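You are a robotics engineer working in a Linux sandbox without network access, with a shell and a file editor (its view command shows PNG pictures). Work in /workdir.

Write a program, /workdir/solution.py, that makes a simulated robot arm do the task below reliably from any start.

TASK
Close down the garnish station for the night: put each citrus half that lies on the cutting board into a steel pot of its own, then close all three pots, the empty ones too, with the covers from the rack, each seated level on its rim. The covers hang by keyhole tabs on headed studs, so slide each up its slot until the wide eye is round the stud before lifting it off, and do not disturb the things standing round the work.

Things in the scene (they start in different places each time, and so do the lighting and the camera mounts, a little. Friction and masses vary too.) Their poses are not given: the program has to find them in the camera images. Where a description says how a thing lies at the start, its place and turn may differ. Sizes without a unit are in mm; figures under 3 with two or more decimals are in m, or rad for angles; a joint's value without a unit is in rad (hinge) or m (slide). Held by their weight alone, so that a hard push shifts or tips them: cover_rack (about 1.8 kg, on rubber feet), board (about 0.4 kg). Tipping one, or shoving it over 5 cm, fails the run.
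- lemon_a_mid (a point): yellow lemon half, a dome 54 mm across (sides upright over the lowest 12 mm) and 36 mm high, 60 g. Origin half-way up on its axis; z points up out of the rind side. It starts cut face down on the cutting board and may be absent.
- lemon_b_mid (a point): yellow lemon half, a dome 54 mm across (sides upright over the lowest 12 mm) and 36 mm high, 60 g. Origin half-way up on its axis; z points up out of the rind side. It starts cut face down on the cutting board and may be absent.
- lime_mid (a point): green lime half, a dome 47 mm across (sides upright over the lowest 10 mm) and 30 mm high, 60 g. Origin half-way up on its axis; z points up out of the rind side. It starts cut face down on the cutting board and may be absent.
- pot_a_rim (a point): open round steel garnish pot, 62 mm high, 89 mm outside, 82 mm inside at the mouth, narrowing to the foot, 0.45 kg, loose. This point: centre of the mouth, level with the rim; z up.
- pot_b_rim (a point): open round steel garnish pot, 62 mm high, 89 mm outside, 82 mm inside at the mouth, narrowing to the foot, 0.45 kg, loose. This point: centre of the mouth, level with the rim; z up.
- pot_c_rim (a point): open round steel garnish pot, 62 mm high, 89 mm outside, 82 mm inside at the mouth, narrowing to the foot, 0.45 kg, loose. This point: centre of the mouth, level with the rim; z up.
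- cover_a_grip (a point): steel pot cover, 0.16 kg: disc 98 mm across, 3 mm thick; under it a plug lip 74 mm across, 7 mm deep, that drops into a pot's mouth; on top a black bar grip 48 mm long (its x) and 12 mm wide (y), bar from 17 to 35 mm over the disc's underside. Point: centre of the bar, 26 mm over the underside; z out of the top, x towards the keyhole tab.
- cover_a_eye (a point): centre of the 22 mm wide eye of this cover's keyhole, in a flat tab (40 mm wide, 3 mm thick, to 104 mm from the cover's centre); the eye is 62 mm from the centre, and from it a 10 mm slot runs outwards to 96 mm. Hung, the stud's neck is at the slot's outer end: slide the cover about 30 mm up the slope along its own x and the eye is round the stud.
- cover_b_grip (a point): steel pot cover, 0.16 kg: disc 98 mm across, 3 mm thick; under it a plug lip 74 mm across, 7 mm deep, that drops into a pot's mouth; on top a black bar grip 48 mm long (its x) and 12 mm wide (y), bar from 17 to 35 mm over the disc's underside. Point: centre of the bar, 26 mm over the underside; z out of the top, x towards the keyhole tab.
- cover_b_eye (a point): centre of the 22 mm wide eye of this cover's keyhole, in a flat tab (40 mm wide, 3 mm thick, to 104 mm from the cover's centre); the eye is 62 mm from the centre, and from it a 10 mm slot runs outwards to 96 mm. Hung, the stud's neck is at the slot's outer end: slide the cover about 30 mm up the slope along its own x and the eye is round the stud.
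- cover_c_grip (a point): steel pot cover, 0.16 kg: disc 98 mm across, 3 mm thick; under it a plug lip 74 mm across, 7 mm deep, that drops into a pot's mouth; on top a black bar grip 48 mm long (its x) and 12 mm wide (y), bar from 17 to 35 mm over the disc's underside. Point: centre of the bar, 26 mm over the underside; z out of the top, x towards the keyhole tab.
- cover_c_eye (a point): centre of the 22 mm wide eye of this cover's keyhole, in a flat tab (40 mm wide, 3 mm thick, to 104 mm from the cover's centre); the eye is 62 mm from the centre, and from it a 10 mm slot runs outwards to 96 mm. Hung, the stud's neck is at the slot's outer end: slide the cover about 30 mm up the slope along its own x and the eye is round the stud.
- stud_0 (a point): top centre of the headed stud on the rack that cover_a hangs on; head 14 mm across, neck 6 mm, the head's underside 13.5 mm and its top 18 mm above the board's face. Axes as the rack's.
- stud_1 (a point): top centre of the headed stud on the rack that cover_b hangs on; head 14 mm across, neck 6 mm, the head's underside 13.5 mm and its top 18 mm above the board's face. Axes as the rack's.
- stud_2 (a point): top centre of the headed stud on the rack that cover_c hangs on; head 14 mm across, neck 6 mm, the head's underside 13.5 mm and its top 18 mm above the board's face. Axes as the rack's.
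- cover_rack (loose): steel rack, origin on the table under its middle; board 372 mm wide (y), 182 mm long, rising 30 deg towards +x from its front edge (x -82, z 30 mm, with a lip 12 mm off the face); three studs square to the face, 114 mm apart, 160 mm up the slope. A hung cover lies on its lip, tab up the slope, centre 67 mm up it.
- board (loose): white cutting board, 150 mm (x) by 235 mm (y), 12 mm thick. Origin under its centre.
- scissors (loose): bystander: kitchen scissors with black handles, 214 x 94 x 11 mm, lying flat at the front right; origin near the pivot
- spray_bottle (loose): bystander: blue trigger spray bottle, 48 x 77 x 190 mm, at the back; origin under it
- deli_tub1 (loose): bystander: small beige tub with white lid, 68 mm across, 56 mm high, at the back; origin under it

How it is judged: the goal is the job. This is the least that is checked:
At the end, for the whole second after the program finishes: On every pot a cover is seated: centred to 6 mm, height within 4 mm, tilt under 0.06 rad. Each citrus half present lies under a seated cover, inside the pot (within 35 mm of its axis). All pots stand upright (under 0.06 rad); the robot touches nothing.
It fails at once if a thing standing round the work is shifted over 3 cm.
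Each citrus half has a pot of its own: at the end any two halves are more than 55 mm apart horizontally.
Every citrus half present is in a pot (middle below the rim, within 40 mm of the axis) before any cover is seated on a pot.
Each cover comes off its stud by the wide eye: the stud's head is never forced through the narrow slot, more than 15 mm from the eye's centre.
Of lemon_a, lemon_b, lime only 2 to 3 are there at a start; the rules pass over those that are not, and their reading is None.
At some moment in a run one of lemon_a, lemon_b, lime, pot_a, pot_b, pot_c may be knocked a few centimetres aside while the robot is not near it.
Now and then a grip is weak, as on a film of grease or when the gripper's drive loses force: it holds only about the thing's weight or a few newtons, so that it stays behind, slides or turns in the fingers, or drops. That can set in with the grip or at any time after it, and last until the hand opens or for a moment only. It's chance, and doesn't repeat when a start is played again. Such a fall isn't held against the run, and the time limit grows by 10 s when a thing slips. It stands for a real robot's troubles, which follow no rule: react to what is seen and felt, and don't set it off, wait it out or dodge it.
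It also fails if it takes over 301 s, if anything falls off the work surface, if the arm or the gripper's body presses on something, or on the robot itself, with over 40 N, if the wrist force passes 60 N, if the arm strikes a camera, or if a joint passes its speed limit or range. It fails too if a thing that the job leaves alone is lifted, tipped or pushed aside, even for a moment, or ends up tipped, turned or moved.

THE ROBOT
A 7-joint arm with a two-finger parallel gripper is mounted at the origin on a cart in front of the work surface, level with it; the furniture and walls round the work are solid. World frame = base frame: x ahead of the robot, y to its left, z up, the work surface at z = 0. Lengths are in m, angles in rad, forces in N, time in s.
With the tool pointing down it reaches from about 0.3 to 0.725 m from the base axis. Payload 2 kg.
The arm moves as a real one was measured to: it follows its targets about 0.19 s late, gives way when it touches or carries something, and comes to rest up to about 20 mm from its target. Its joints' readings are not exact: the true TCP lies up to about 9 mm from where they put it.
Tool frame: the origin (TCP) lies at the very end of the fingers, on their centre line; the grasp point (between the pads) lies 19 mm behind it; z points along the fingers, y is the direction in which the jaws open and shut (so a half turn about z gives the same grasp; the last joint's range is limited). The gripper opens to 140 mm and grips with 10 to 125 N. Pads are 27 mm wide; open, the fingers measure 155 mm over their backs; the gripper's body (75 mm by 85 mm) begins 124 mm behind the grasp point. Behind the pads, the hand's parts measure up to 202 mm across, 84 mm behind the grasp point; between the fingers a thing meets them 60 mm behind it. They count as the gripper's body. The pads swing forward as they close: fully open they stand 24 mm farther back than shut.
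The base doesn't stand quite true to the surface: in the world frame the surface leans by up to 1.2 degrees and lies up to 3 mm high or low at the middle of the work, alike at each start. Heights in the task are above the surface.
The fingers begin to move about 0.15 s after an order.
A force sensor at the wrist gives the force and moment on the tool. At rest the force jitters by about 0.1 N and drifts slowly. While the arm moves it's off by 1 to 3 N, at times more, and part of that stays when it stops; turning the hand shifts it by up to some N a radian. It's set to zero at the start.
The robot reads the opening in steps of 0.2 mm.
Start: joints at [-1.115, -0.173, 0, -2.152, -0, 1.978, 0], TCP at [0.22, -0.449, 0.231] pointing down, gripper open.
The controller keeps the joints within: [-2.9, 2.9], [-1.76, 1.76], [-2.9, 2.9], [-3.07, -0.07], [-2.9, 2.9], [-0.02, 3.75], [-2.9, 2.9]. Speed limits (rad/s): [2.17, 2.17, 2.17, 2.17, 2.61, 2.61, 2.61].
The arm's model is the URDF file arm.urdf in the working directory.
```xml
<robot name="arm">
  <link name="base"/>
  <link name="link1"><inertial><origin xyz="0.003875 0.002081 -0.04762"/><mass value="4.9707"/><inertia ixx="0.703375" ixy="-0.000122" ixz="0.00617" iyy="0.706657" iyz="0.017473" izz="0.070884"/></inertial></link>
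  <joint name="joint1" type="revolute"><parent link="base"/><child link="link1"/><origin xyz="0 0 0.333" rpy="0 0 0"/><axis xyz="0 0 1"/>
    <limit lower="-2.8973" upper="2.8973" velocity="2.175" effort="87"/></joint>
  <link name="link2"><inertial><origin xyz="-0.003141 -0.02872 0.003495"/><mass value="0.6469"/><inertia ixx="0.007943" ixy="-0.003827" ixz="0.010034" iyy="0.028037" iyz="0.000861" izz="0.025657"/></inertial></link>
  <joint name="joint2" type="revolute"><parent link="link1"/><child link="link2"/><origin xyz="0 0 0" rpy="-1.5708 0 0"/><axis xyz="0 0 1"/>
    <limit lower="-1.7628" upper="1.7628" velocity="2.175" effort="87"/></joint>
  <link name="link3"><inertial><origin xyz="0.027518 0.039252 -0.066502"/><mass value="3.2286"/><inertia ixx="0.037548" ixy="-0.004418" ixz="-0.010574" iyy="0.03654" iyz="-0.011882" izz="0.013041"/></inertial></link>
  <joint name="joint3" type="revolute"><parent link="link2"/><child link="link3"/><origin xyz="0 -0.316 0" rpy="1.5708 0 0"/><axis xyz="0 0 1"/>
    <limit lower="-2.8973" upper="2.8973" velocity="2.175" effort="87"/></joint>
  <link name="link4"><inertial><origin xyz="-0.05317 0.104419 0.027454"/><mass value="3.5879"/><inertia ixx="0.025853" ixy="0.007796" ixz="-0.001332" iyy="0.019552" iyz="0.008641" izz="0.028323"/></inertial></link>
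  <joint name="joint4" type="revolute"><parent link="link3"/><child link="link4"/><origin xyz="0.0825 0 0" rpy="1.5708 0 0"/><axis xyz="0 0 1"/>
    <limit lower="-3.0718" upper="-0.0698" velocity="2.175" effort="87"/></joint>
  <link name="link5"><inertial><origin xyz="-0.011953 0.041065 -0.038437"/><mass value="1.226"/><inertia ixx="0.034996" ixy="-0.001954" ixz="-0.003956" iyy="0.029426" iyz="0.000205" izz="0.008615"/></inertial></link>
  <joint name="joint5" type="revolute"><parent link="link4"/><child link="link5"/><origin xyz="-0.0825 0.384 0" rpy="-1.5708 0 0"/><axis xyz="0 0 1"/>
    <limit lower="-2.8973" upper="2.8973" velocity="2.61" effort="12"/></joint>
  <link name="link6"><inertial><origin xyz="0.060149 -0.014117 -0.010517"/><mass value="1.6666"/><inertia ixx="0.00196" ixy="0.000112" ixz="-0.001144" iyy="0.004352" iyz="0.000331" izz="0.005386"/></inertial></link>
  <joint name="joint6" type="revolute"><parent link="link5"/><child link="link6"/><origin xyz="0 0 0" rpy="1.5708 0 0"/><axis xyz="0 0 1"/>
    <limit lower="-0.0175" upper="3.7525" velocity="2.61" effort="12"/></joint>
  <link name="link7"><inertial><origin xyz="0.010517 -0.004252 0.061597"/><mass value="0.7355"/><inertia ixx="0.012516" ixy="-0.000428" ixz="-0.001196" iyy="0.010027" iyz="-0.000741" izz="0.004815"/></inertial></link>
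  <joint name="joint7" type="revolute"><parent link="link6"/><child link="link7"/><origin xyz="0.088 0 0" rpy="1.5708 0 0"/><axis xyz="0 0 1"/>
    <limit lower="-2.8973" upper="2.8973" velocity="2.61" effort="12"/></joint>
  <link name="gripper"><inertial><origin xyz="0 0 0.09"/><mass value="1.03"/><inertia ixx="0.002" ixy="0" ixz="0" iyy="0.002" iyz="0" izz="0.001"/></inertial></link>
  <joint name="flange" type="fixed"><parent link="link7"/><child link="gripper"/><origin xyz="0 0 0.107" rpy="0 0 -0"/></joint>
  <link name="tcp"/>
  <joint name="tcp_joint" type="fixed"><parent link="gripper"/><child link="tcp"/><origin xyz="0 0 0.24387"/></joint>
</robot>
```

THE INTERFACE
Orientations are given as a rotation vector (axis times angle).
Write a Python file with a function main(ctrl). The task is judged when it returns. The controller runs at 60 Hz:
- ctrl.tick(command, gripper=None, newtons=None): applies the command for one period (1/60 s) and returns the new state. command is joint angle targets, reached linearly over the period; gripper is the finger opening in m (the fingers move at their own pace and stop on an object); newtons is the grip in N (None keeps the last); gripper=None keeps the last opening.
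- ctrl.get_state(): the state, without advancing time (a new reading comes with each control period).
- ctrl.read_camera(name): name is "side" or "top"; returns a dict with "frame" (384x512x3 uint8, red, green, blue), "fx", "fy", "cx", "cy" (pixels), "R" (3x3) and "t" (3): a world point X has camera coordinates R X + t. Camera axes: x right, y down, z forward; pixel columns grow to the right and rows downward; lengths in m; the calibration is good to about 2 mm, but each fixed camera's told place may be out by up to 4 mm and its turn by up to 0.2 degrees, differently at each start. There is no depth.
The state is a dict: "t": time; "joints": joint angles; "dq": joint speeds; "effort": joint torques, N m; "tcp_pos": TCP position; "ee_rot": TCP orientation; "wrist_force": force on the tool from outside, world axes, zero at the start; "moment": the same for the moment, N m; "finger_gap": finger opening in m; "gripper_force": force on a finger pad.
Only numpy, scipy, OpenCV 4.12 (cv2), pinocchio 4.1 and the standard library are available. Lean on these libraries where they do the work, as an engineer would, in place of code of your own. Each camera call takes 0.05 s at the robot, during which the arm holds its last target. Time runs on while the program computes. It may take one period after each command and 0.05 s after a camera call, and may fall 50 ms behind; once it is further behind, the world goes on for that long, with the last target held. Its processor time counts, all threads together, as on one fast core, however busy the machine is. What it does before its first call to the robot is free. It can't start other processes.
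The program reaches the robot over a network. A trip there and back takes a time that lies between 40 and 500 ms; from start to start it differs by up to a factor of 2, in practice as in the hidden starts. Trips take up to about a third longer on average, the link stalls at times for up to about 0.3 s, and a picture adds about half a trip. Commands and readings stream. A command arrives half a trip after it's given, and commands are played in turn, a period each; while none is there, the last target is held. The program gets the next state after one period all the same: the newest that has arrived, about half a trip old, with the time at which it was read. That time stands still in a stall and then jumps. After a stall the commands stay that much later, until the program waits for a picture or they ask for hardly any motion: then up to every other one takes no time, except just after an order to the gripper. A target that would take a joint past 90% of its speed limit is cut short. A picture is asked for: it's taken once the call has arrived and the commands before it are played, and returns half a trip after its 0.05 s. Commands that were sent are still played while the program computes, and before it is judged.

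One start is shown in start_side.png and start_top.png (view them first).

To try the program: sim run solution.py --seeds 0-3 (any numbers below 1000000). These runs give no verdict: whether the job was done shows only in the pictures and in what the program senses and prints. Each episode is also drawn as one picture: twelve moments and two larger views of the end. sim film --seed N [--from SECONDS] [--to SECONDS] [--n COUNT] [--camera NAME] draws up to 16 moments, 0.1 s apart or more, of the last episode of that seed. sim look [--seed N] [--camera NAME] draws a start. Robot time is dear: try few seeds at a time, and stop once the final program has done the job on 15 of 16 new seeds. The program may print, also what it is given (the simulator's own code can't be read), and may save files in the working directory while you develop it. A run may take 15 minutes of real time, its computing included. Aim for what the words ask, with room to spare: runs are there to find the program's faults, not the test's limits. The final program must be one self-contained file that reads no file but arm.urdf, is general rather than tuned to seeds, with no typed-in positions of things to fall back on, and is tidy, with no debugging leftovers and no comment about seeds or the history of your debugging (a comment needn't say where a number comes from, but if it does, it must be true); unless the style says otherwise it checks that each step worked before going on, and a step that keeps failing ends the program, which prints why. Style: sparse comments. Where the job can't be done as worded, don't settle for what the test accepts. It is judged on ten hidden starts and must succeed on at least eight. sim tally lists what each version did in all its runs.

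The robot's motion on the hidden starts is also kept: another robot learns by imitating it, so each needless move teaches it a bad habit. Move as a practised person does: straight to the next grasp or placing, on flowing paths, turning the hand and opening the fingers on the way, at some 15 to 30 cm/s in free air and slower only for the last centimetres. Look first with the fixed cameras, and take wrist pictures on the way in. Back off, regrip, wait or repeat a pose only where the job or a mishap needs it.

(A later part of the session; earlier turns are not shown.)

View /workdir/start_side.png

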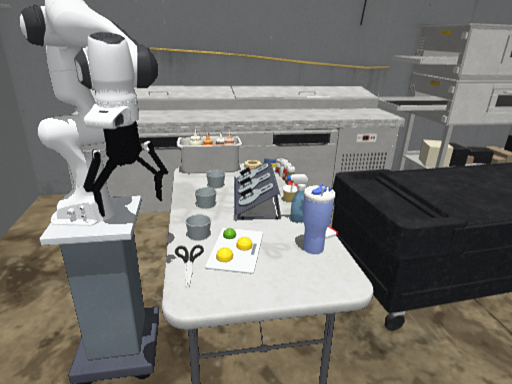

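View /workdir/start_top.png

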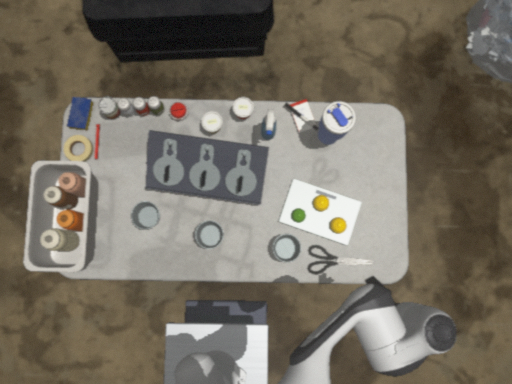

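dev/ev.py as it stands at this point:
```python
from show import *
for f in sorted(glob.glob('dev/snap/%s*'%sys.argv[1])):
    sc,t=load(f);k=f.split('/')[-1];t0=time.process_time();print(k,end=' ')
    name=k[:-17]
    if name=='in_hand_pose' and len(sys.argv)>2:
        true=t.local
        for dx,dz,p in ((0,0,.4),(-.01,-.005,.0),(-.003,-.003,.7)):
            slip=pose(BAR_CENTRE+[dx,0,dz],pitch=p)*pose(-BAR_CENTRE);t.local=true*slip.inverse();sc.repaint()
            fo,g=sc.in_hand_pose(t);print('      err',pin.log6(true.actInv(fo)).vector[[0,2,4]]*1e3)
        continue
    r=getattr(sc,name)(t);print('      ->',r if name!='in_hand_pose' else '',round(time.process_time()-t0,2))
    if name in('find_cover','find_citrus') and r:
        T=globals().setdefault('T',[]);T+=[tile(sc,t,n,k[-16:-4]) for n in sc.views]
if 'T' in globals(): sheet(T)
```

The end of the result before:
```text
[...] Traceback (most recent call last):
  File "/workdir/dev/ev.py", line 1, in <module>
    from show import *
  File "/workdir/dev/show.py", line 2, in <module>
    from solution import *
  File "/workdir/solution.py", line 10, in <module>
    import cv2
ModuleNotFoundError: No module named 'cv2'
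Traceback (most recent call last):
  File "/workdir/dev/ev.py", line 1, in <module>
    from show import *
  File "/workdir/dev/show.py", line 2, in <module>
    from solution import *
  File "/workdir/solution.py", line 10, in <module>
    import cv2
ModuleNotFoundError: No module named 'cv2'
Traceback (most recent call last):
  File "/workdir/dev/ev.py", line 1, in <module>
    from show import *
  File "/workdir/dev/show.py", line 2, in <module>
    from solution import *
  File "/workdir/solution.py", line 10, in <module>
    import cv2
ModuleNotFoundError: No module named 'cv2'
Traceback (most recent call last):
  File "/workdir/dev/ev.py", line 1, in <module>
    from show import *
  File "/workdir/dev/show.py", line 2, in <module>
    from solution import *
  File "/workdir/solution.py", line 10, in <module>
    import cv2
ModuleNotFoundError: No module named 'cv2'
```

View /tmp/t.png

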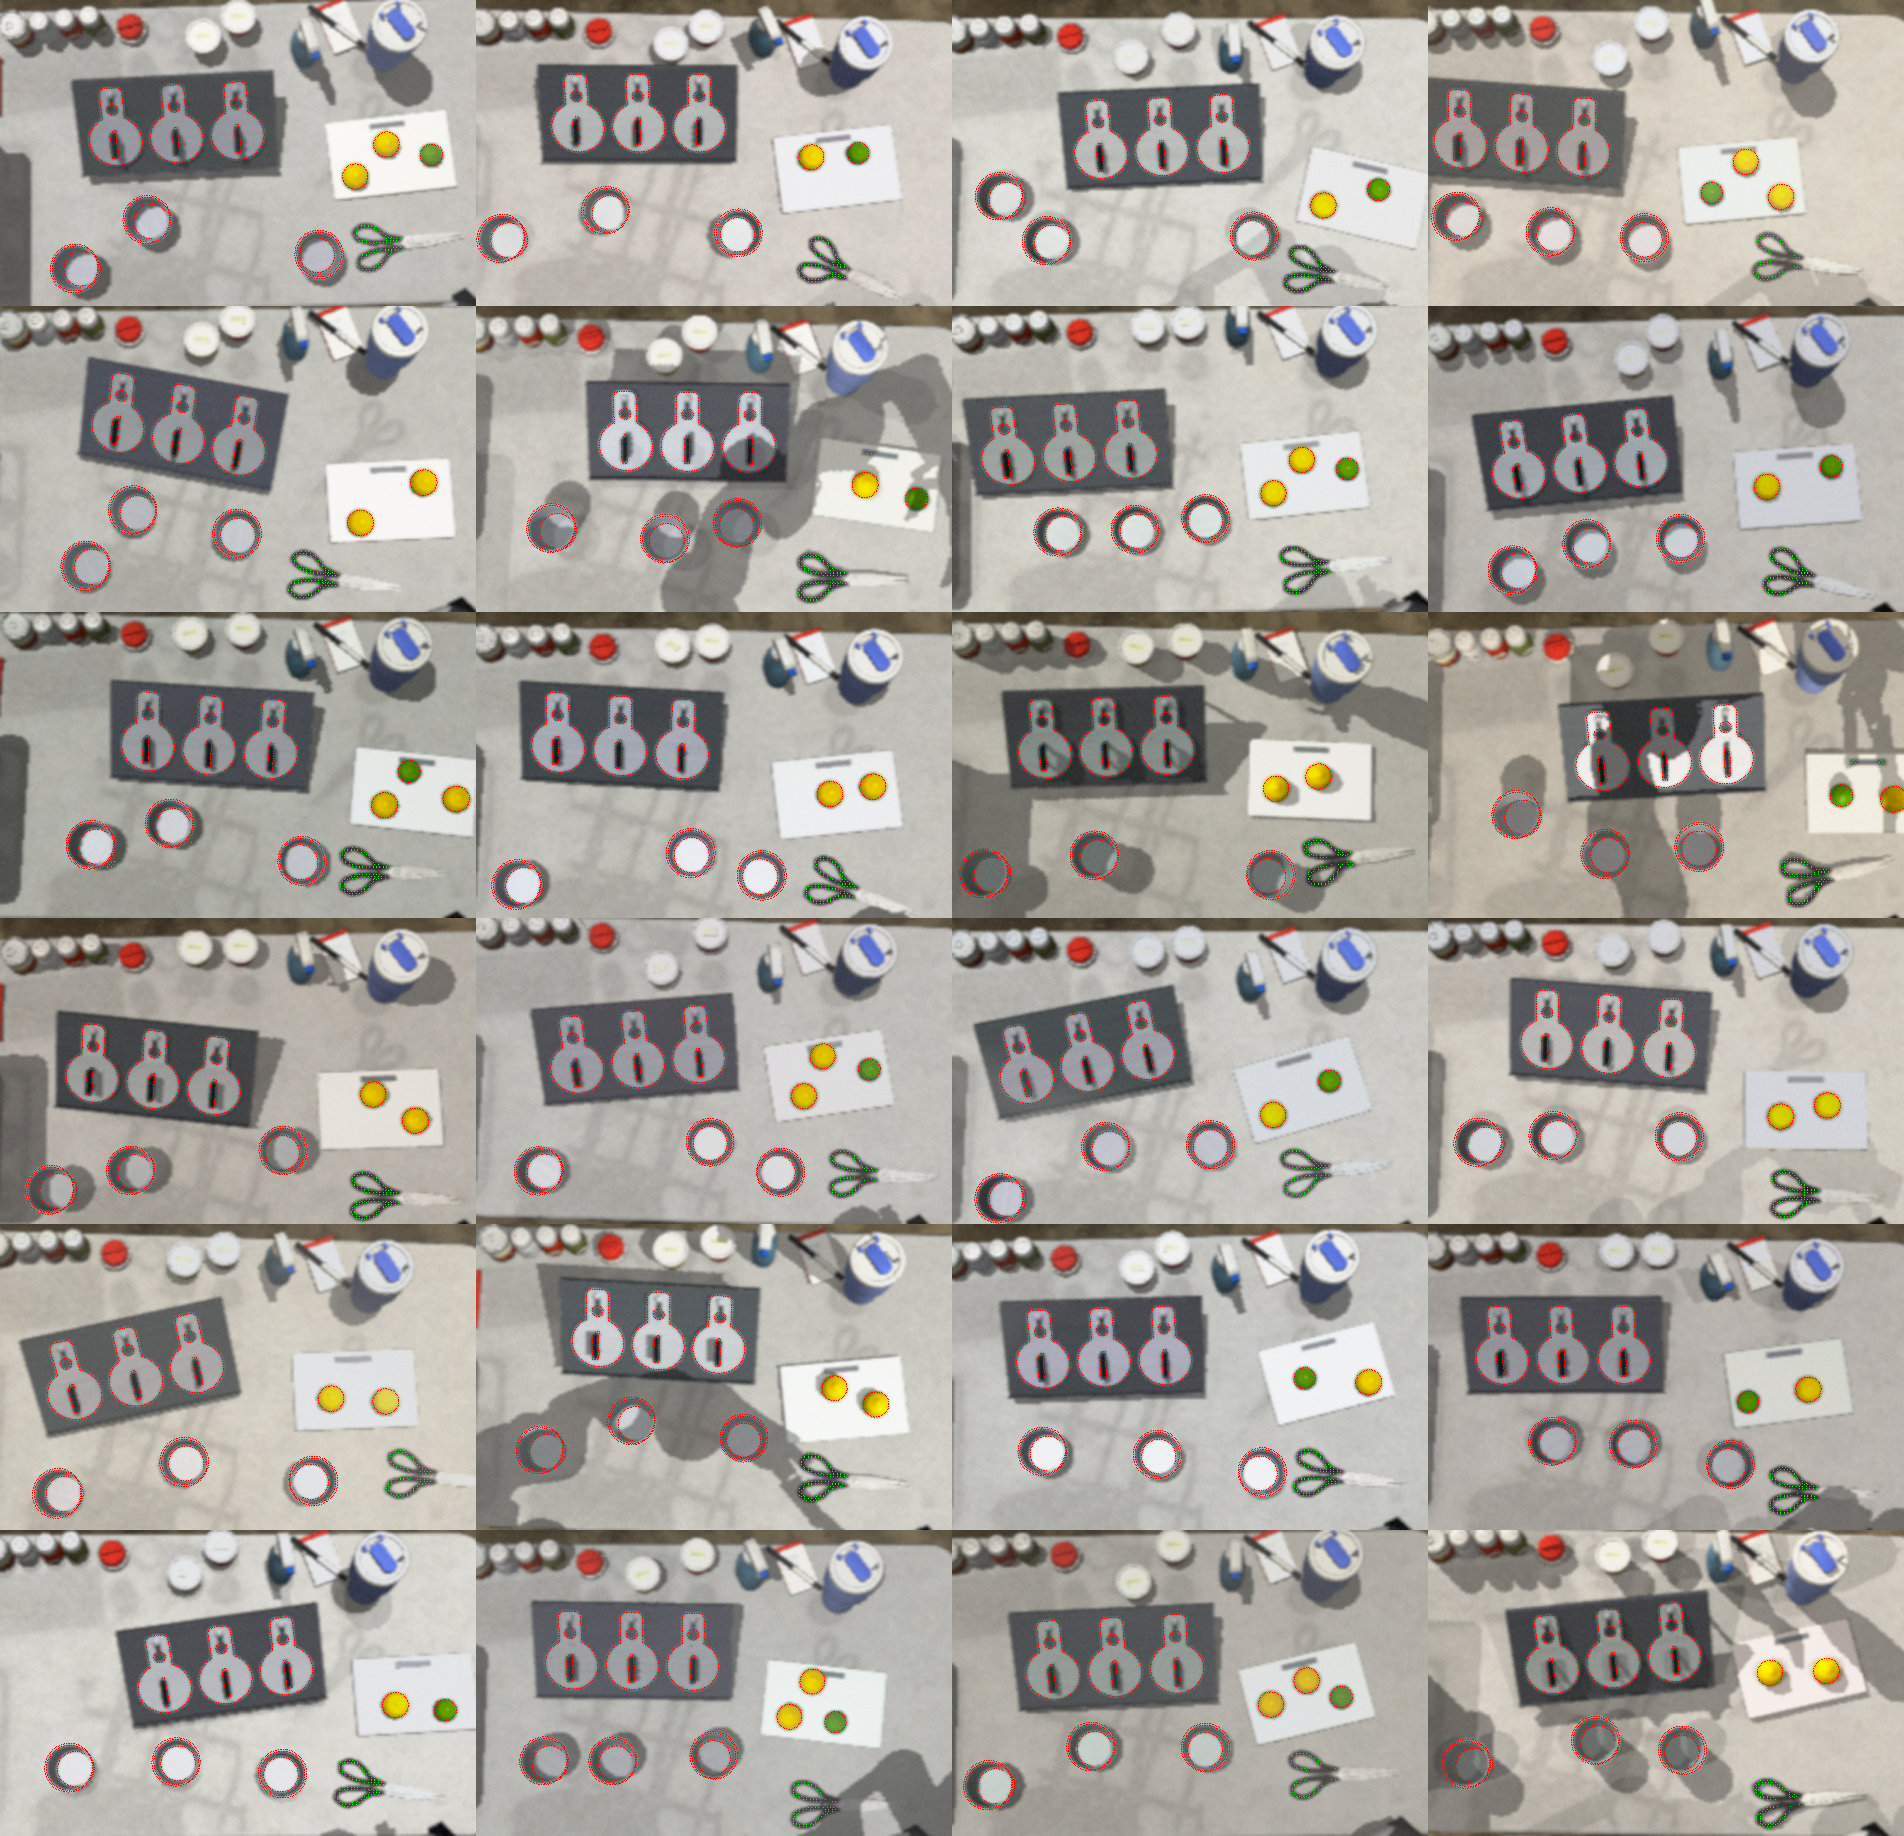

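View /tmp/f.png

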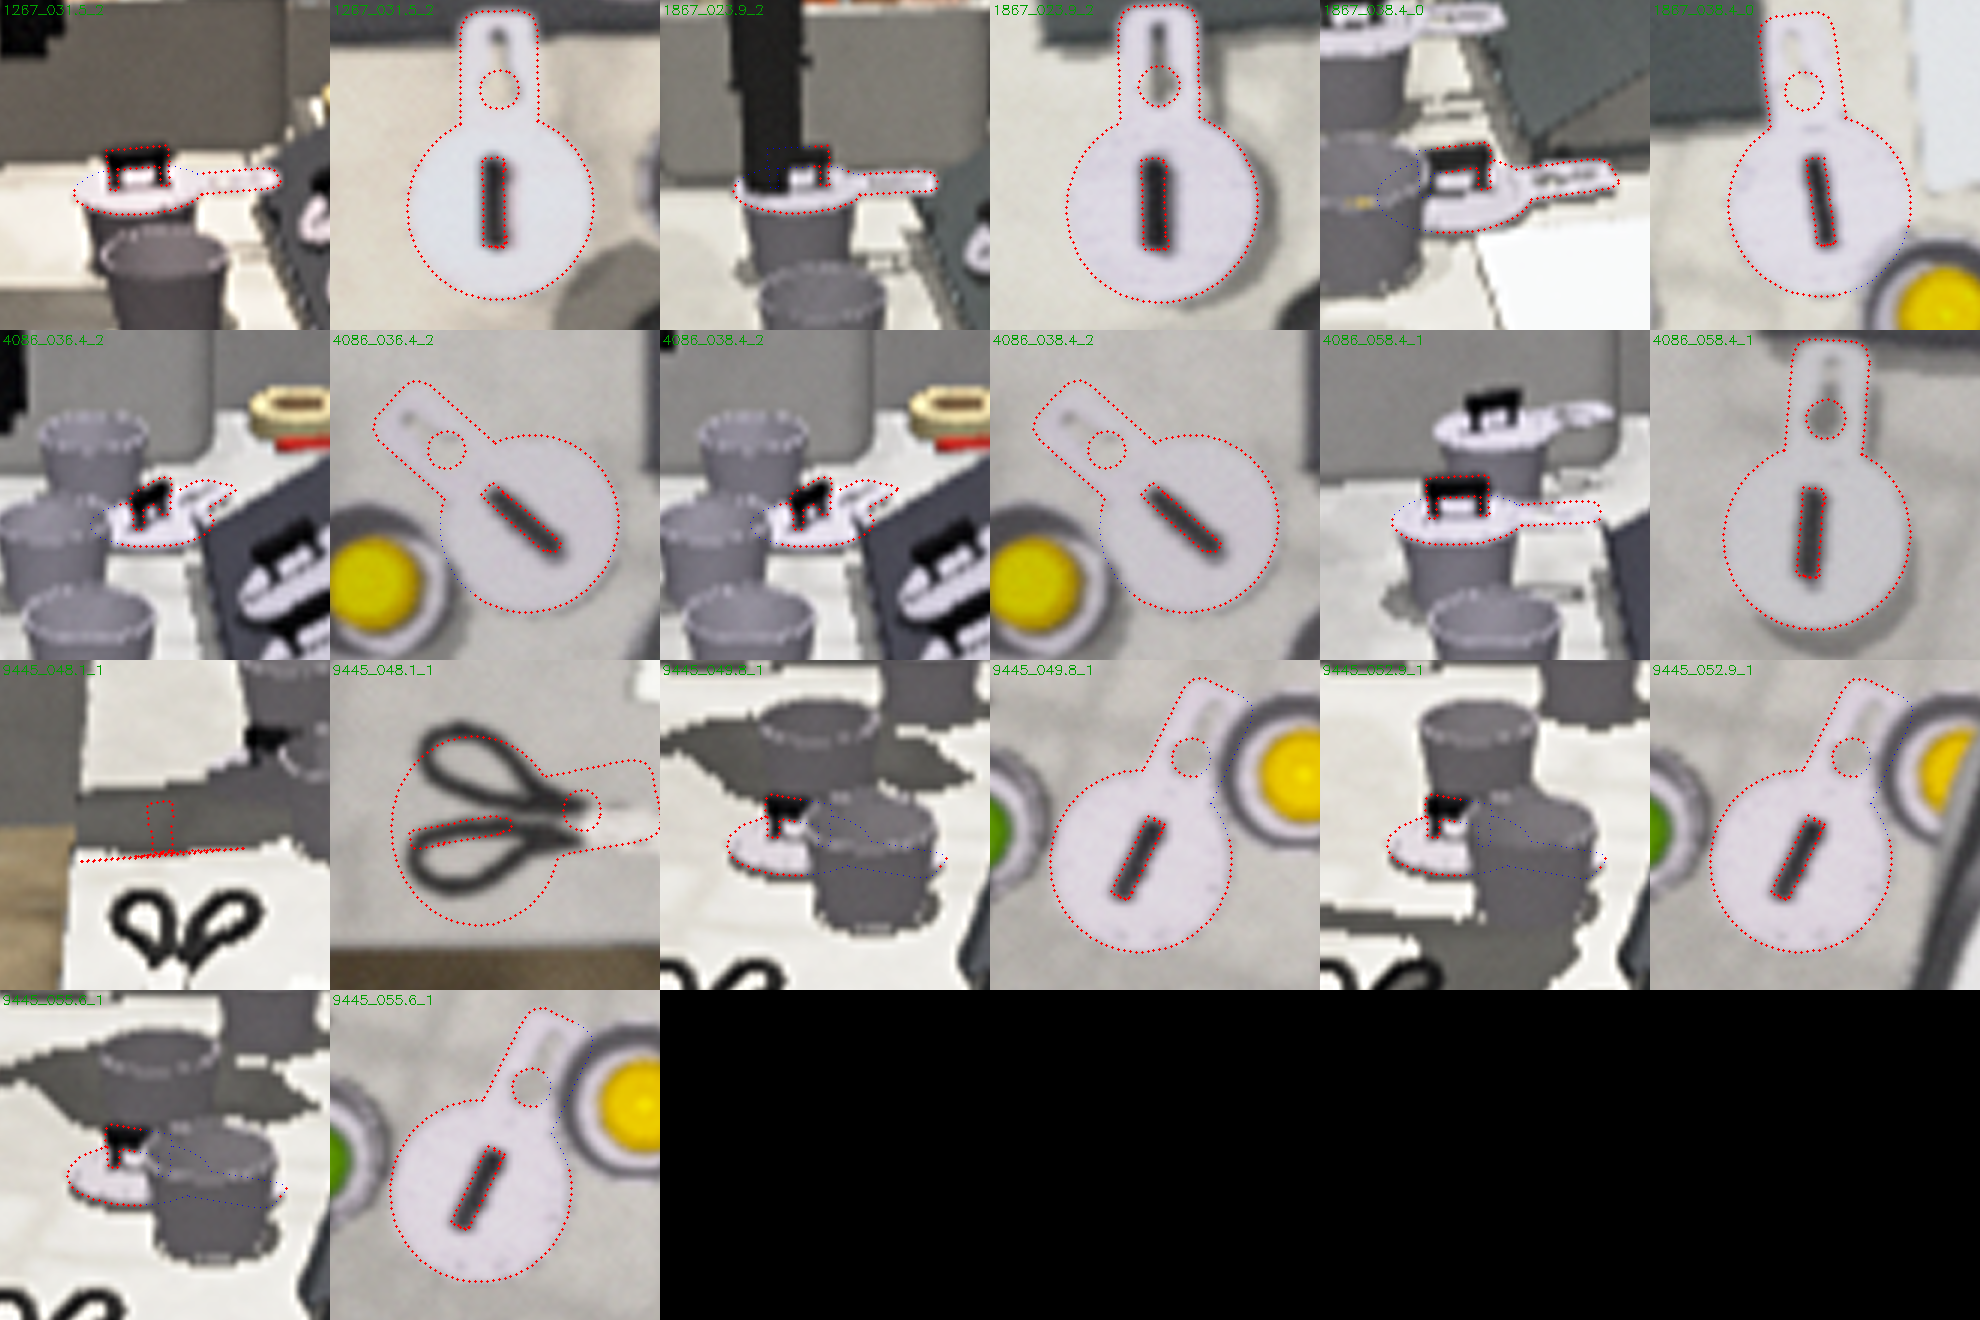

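```bash
cd /workdir && for p in seems_moved find_pot in_hand check_seat find_citrus find_cover; do python dev/ev.py $p; done 2>&1 | cut -c1-200
```

```bash
cd /workdir && cat > dev/order.py <<'E'
import glob,pickle,cv2,numpy as np
print(len(glob.glob('dev/data/cap_*')))
E
ls -t | head -20; sim --help | head -30
```

```text
seems_moved_1267_006.7_2.pkl       -> False 0.01
seems_moved_1267_021.0_0.pkl       -> False 0.01
seems_moved_1267_037.5_2.pkl       -> False 0.0
seems_moved_1267_044.4_0.pkl       -> False 0.03
seems_moved_1867_006.6_1.pkl       -> False 0.0
seems_moved_1867_013.7_0.pkl       -> False 0.0
seems_moved_1867_029.3_1.pkl       -> False 0.0
seems_moved_1867_043.0_0.pkl    moved? ['side'] 0.03
      -> True 0.0
seems_moved_2237_007.2_1.pkl       -> False 0.0
seems_moved_2237_016.3_2.pkl       -> False 0.0
seems_moved_2237_028.6_0.pkl       -> False 0.0
seems_moved_2237_035.5_1.pkl       -> False 0.01
seems_moved_2237_042.2_2.pkl       -> False 0.0
seems_moved_2237_049.0_0.pkl       -> False 0.0
seems_moved_4086_007.7_2.pkl       -> False 0.0
seems_moved_4086_017.8_1.pkl       -> False 0.0
seems_moved_4086_026.4_0.pkl       -> False 0.0
seems_moved_4086_043.6_2.pkl    moved? ['side'] 0.24
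      -> False 0.01
seems_moved_4086_064.8_0.pkl       -> False 0.0
seems_moved_4750_006.9_1.pkl       -> False 0.0
seems_moved_4750_014.6_0.pkl       -> False 0.0
seems_moved_4750_021.6_2.pkl    moved? ['side'] 0.27
      -> False 0.01
seems_moved_4750_028.7_1.pkl       -> False 0.0
seems_moved_4750_035.4_0.pkl       -> False 0.0
seems_moved_8419_007.4_2.pkl       -> False 0.01
seems_moved_8419_022.8_1.pkl       -> False 0.0
seems_moved_8419_036.3_0.pkl    moved? ['side'] 0.12
      -> False 0.01
seems_moved_8419_047.7_2.pkl       -> False 0.01
seems_moved_8419_054.8_1.pkl       -> False 0.01
seems_moved_8419_061.6_0.pkl       -> False 0.0
seems_moved_9445_007.5_2.pkl    moved? ['side'] 0.26
      -> False 0.01
seems_moved_9445_017.0_1.pkl       -> False 0.0
seems_moved_9445_025.6_0.pkl       -> False 0.0
seems_moved_9445_032.6_2.pkl    moved? ['side'] 0.26
      -> False 0.0
seems_moved_9445_040.0_1.pkl    moved? ['side'] 0.06
      -> True 0.0
seems_moved_9657_007.4_2.pkl       -> False 0.0
seems_moved_9657_016.3_1.pkl       -> False 0.0
seems_moved_9657_023.8_0.pkl       -> False 0.0
seems_moved_9657_039.2_2.pkl       -> False 0.0
seems_moved_9657_046.1_1.pkl    moved? ['side'] 0.02
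      -> True 0.0
find_pot_1867_044.6_0.pkl    find pot 0.75 1.0 [-0.  0.  0.]
      -> True 0.22
find_pot_4086_045.9_2.pkl    find pot 0.62 1.0 [-0.  1.  0.]
      -> True 0.09
find_pot_8419_038.0_0.pkl    find pot 0.71 1.0 [ 0. -0. -0.]
      -> True 0.1
find_pot_8419_065.2_0.pkl    find pot 0.7 1.0 [ 0.  0. -0.]
      -> True 0.11
find_pot_9445_041.9_1.pkl    find pot 0.5 0.97 [-0.  0.  0.]
      -> True 0.08
find_pot_9445_049.8_1.pkl    find pot 0.49 0.73 [-9.  2.  0.]
      -> True 0.09
find_pot_9657_047.7_1.pkl    find pot 0.52 0.76 [-60.  89.   0.]
      -> True 0.09
find_pot_9657_049.5_1.pkl    find pot 0.29 0.39 [-58.  87.  -0.]
      -> False 0.08
find_pot_9657_052.2_1.pkl    find pot 0.58 1.0 [-60.  88.  -0.]
      -> True 0.08
in_hand_pose_1267_037.5_1.pkl    in hand 0.46 0.04 [ 0.3 -1.3 16.3]
      ->  0.13
in_hand_pose_1267_044.4_0.pkl    in hand 0.15 0.5 [   8.5  -26.7 -212.2]
      ->  0.03
in_hand_pose_1867_029.3_1.pkl    in hand 0.35 -0.0 [  0.2  -1.  -21.4]
      ->  0.03
in_hand_pose_1867_046.3_0.pkl    in hand 0.42 0.02 [-1.2  0.6 12. ]
      ->  0.03
in_hand_pose_2237_035.5_2.pkl       ->  0.0
in_hand_pose_2237_042.2_1.pkl    in hand 0.46 0.0 [  0.4   0.4 -30.5]
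      ->  0.03
in_hand_pose_2237_049.0_0.pkl    in hand 0.41 0.0 [  0.1   0.3 -11.2]
      ->  0.03
in_hand_pose_4086_048.1_2.pkl    in hand 0.37 0.04 [ -0.5  -0.  -23.6]
      ->  0.02
in_hand_pose_4086_064.8_0.pkl    in hand 0.48 0.0 [  0.5  -0.6 -18.3]
      ->  0.03
in_hand_pose_4750_021.6_2.pkl    in hand 0.37 0.05 [ -2.1  -0.6 -26.6]
      ->  0.02
in_hand_pose_4750_028.7_1.pkl    in hand 0.41 0.01 [  0.8  -1.4 -17.7]
      ->  0.03
in_hand_pose_4750_035.4_0.pkl       ->  0.0
in_hand_pose_8419_047.7_2.pkl    in hand 0.47 0.03 [-0.2  0.3 29.7]
      ->  0.02
in_hand_pose_8419_054.8_1.pkl       ->  0.0
in_hand_pose_8419_061.6_0.pkl    in hand 0.18 0.43 [ 16.8 -20.3  63.9]
      ->  0.03
in_hand_pose_8419_066.8_0.pkl    in hand 0.38 0.22 [ -2.8  -7.9 202.8]
      ->  0.03
in_hand_pose_9445_032.6_2.pkl    in hand 0.4 0.0 [ 0.1 -0.9  0.1]
      ->  0.03
in_hand_pose_9445_043.5_1.pkl    in hand 0.24 0.17 [   3.6    3.1 -216.3]
      ->  0.02
in_hand_pose_9657_039.2_2.pkl    in hand 0.49 -0.02 [  0.5   0.9 -21.7]
      ->  0.02
check_seat_1267_048.2_0.pkl    final 0.7
   seat [ 1.3  0.5 59.4] 0.032
      -> True 0.06
check_seat_1267_048.2_1.pkl    final 0.77
   seat [ 2.1 -0.8 60.6] 0.012
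      -> True 0.03
check_seat_1267_048.2_2.pkl    final 0.72
   seat [-0.7 -0.8 60.2] 0.014
      -> True 0.01
check_seat_1867_049.3_0.pkl    final 0.63
   seat [ 2.8 -1.  60.4] 0.007
      -> True 0.01
check_seat_1867_049.3_1.pkl    final 0.75
   seat [ 2.4 -0.6 61.7] 0.026
      -> True 0.01
check_seat_1867_049.3_2.pkl    final 0.76
   seat [ 0.2  0.1 62.2] 0.02
      -> True 0.01
check_seat_2237_050.2_0.pkl    final 0.37
Traceback (most recent call last):
  File "/workdir/dev/ev.py", line 11, in <module>
    r=getattr(sc,name)(t);print('      ->',r if name!='in_hand_pose' else '',round(time.process_time()-t0,2))
  File "/workdir/solution.py", line 1001, in check_seat
    return (support > 0.4 or self.find_cover(cover)) and self.seat_of(cover) is pot
                             ~~~~~~~~~~~~~~~^^^^^^^
  File "/workdir/solution.py", line 932, in find_cover
    top, before = self.views["top"], cover.local
                  ~~~~~~~~~~^^^^^^^
KeyError: 'top'
find_citrus_1267_016.5_0.pkl    find citrus 1.0 [ 479. -239.   15.] 0.04
      -> True 0.06
find_citrus_8419_018.0_0.pkl    find citrus 1.0 [ 507. -137.   15.] 0.08
      -> True 0.02
find_citrus_8419_032.2_2.pkl    find citrus 0.98 [ 412. -223.   14.] 0.07
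      -> True 0.01
find_cover_1267_031.5_2.pkl    flat 0.73
   find cover 32 [0.   0.73 0.73 0.73 0.73 0.61 0.59] [472. 160.  60.] [ 0.01 -0.01  0.03] 1.0
      -> True 0.91
find_cover_1867_023.9_2.pkl    flat 0.75
   find cover 8 [0.   0.69 0.69 0.69 0.69 0.49 0.49] [441. 199.  61.] [ 0.02 -0.01  0.03] 1.0
      -> True 0.33
find_cover_1867_038.4_0.pkl    flat 0.69
   find cover 8 [0.   0.57 0.58 0.58 0.58 0.36 0.37] [ 504. -127.    2.] [ 0.01 -0.03  0.1 ] 0.92
      -> True 0.33
find_cover_4086_036.4_2.pkl    flat 0.56
   find cover 16 [0.   0.52 0.58 0.6  0.58 0.42 0.5 ] [540. 238.   6.] [-0.   -0.    0.88] 0.91
      -> True 0.45
find_cover_4086_038.4_2.pkl    flat 0.55
   find cover 16 [0.   0.52 0.53 0.58 0.58 0.51 0.52] [541. 237.   7.] [-0.   -0.    0.87] 0.92
      -> True 0.47
find_cover_4086_058.4_1.pkl    flat 0.69
   find cover 16 [0.   0.69 0.69 0.69 0.69 0.53 0.53] [457. 130.  61.] [ 0.02 -0.01 -0.04] 1.0
      -> True 0.54
find_cover_9445_048.1_1.pkl    find cover 32 [0.   0.5  0.44 0.42 0.47 0.31 0.29] [ 343. -173.   42.] [-0.05 -0.48 -1.4 ] 1.0
      -> True 0.81
find_cover_9445_049.8_1.pkl    flat 0.69
   find cover 24 [0.   0.5  0.54 0.5  0.54 0.41 0.46] [418.  20.   2.] [ 0.01  0.01 -0.46] 0.82
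      -> True 0.67
find_cover_9445_052.9_1.pkl    flat 0.67
   find cover 16 [0.   0.51 0.5  0.51 0.51 0.45 0.41] [418.  20.   2.] [ 0.01  0.01 -0.47] 0.82
      -> True 0.49
find_cover_9445_055.6_1.pkl    flat 0.69
   find cover 24 [0.   0.51 0.5  0.5  0.51 0.45 0.41] [418.  20.   3.] [ 0.01  0.01 -0.47] 0.82
      -> True 0.62
```

```text
dev
solution.py
pics
arm.urdf
start_side.png
start_top.png
usage: sim [-h] {run,look,film,tally} ...

positional arguments:
  {run,look,film,tally}

options:
  -h, --help            show this help message and exit
```

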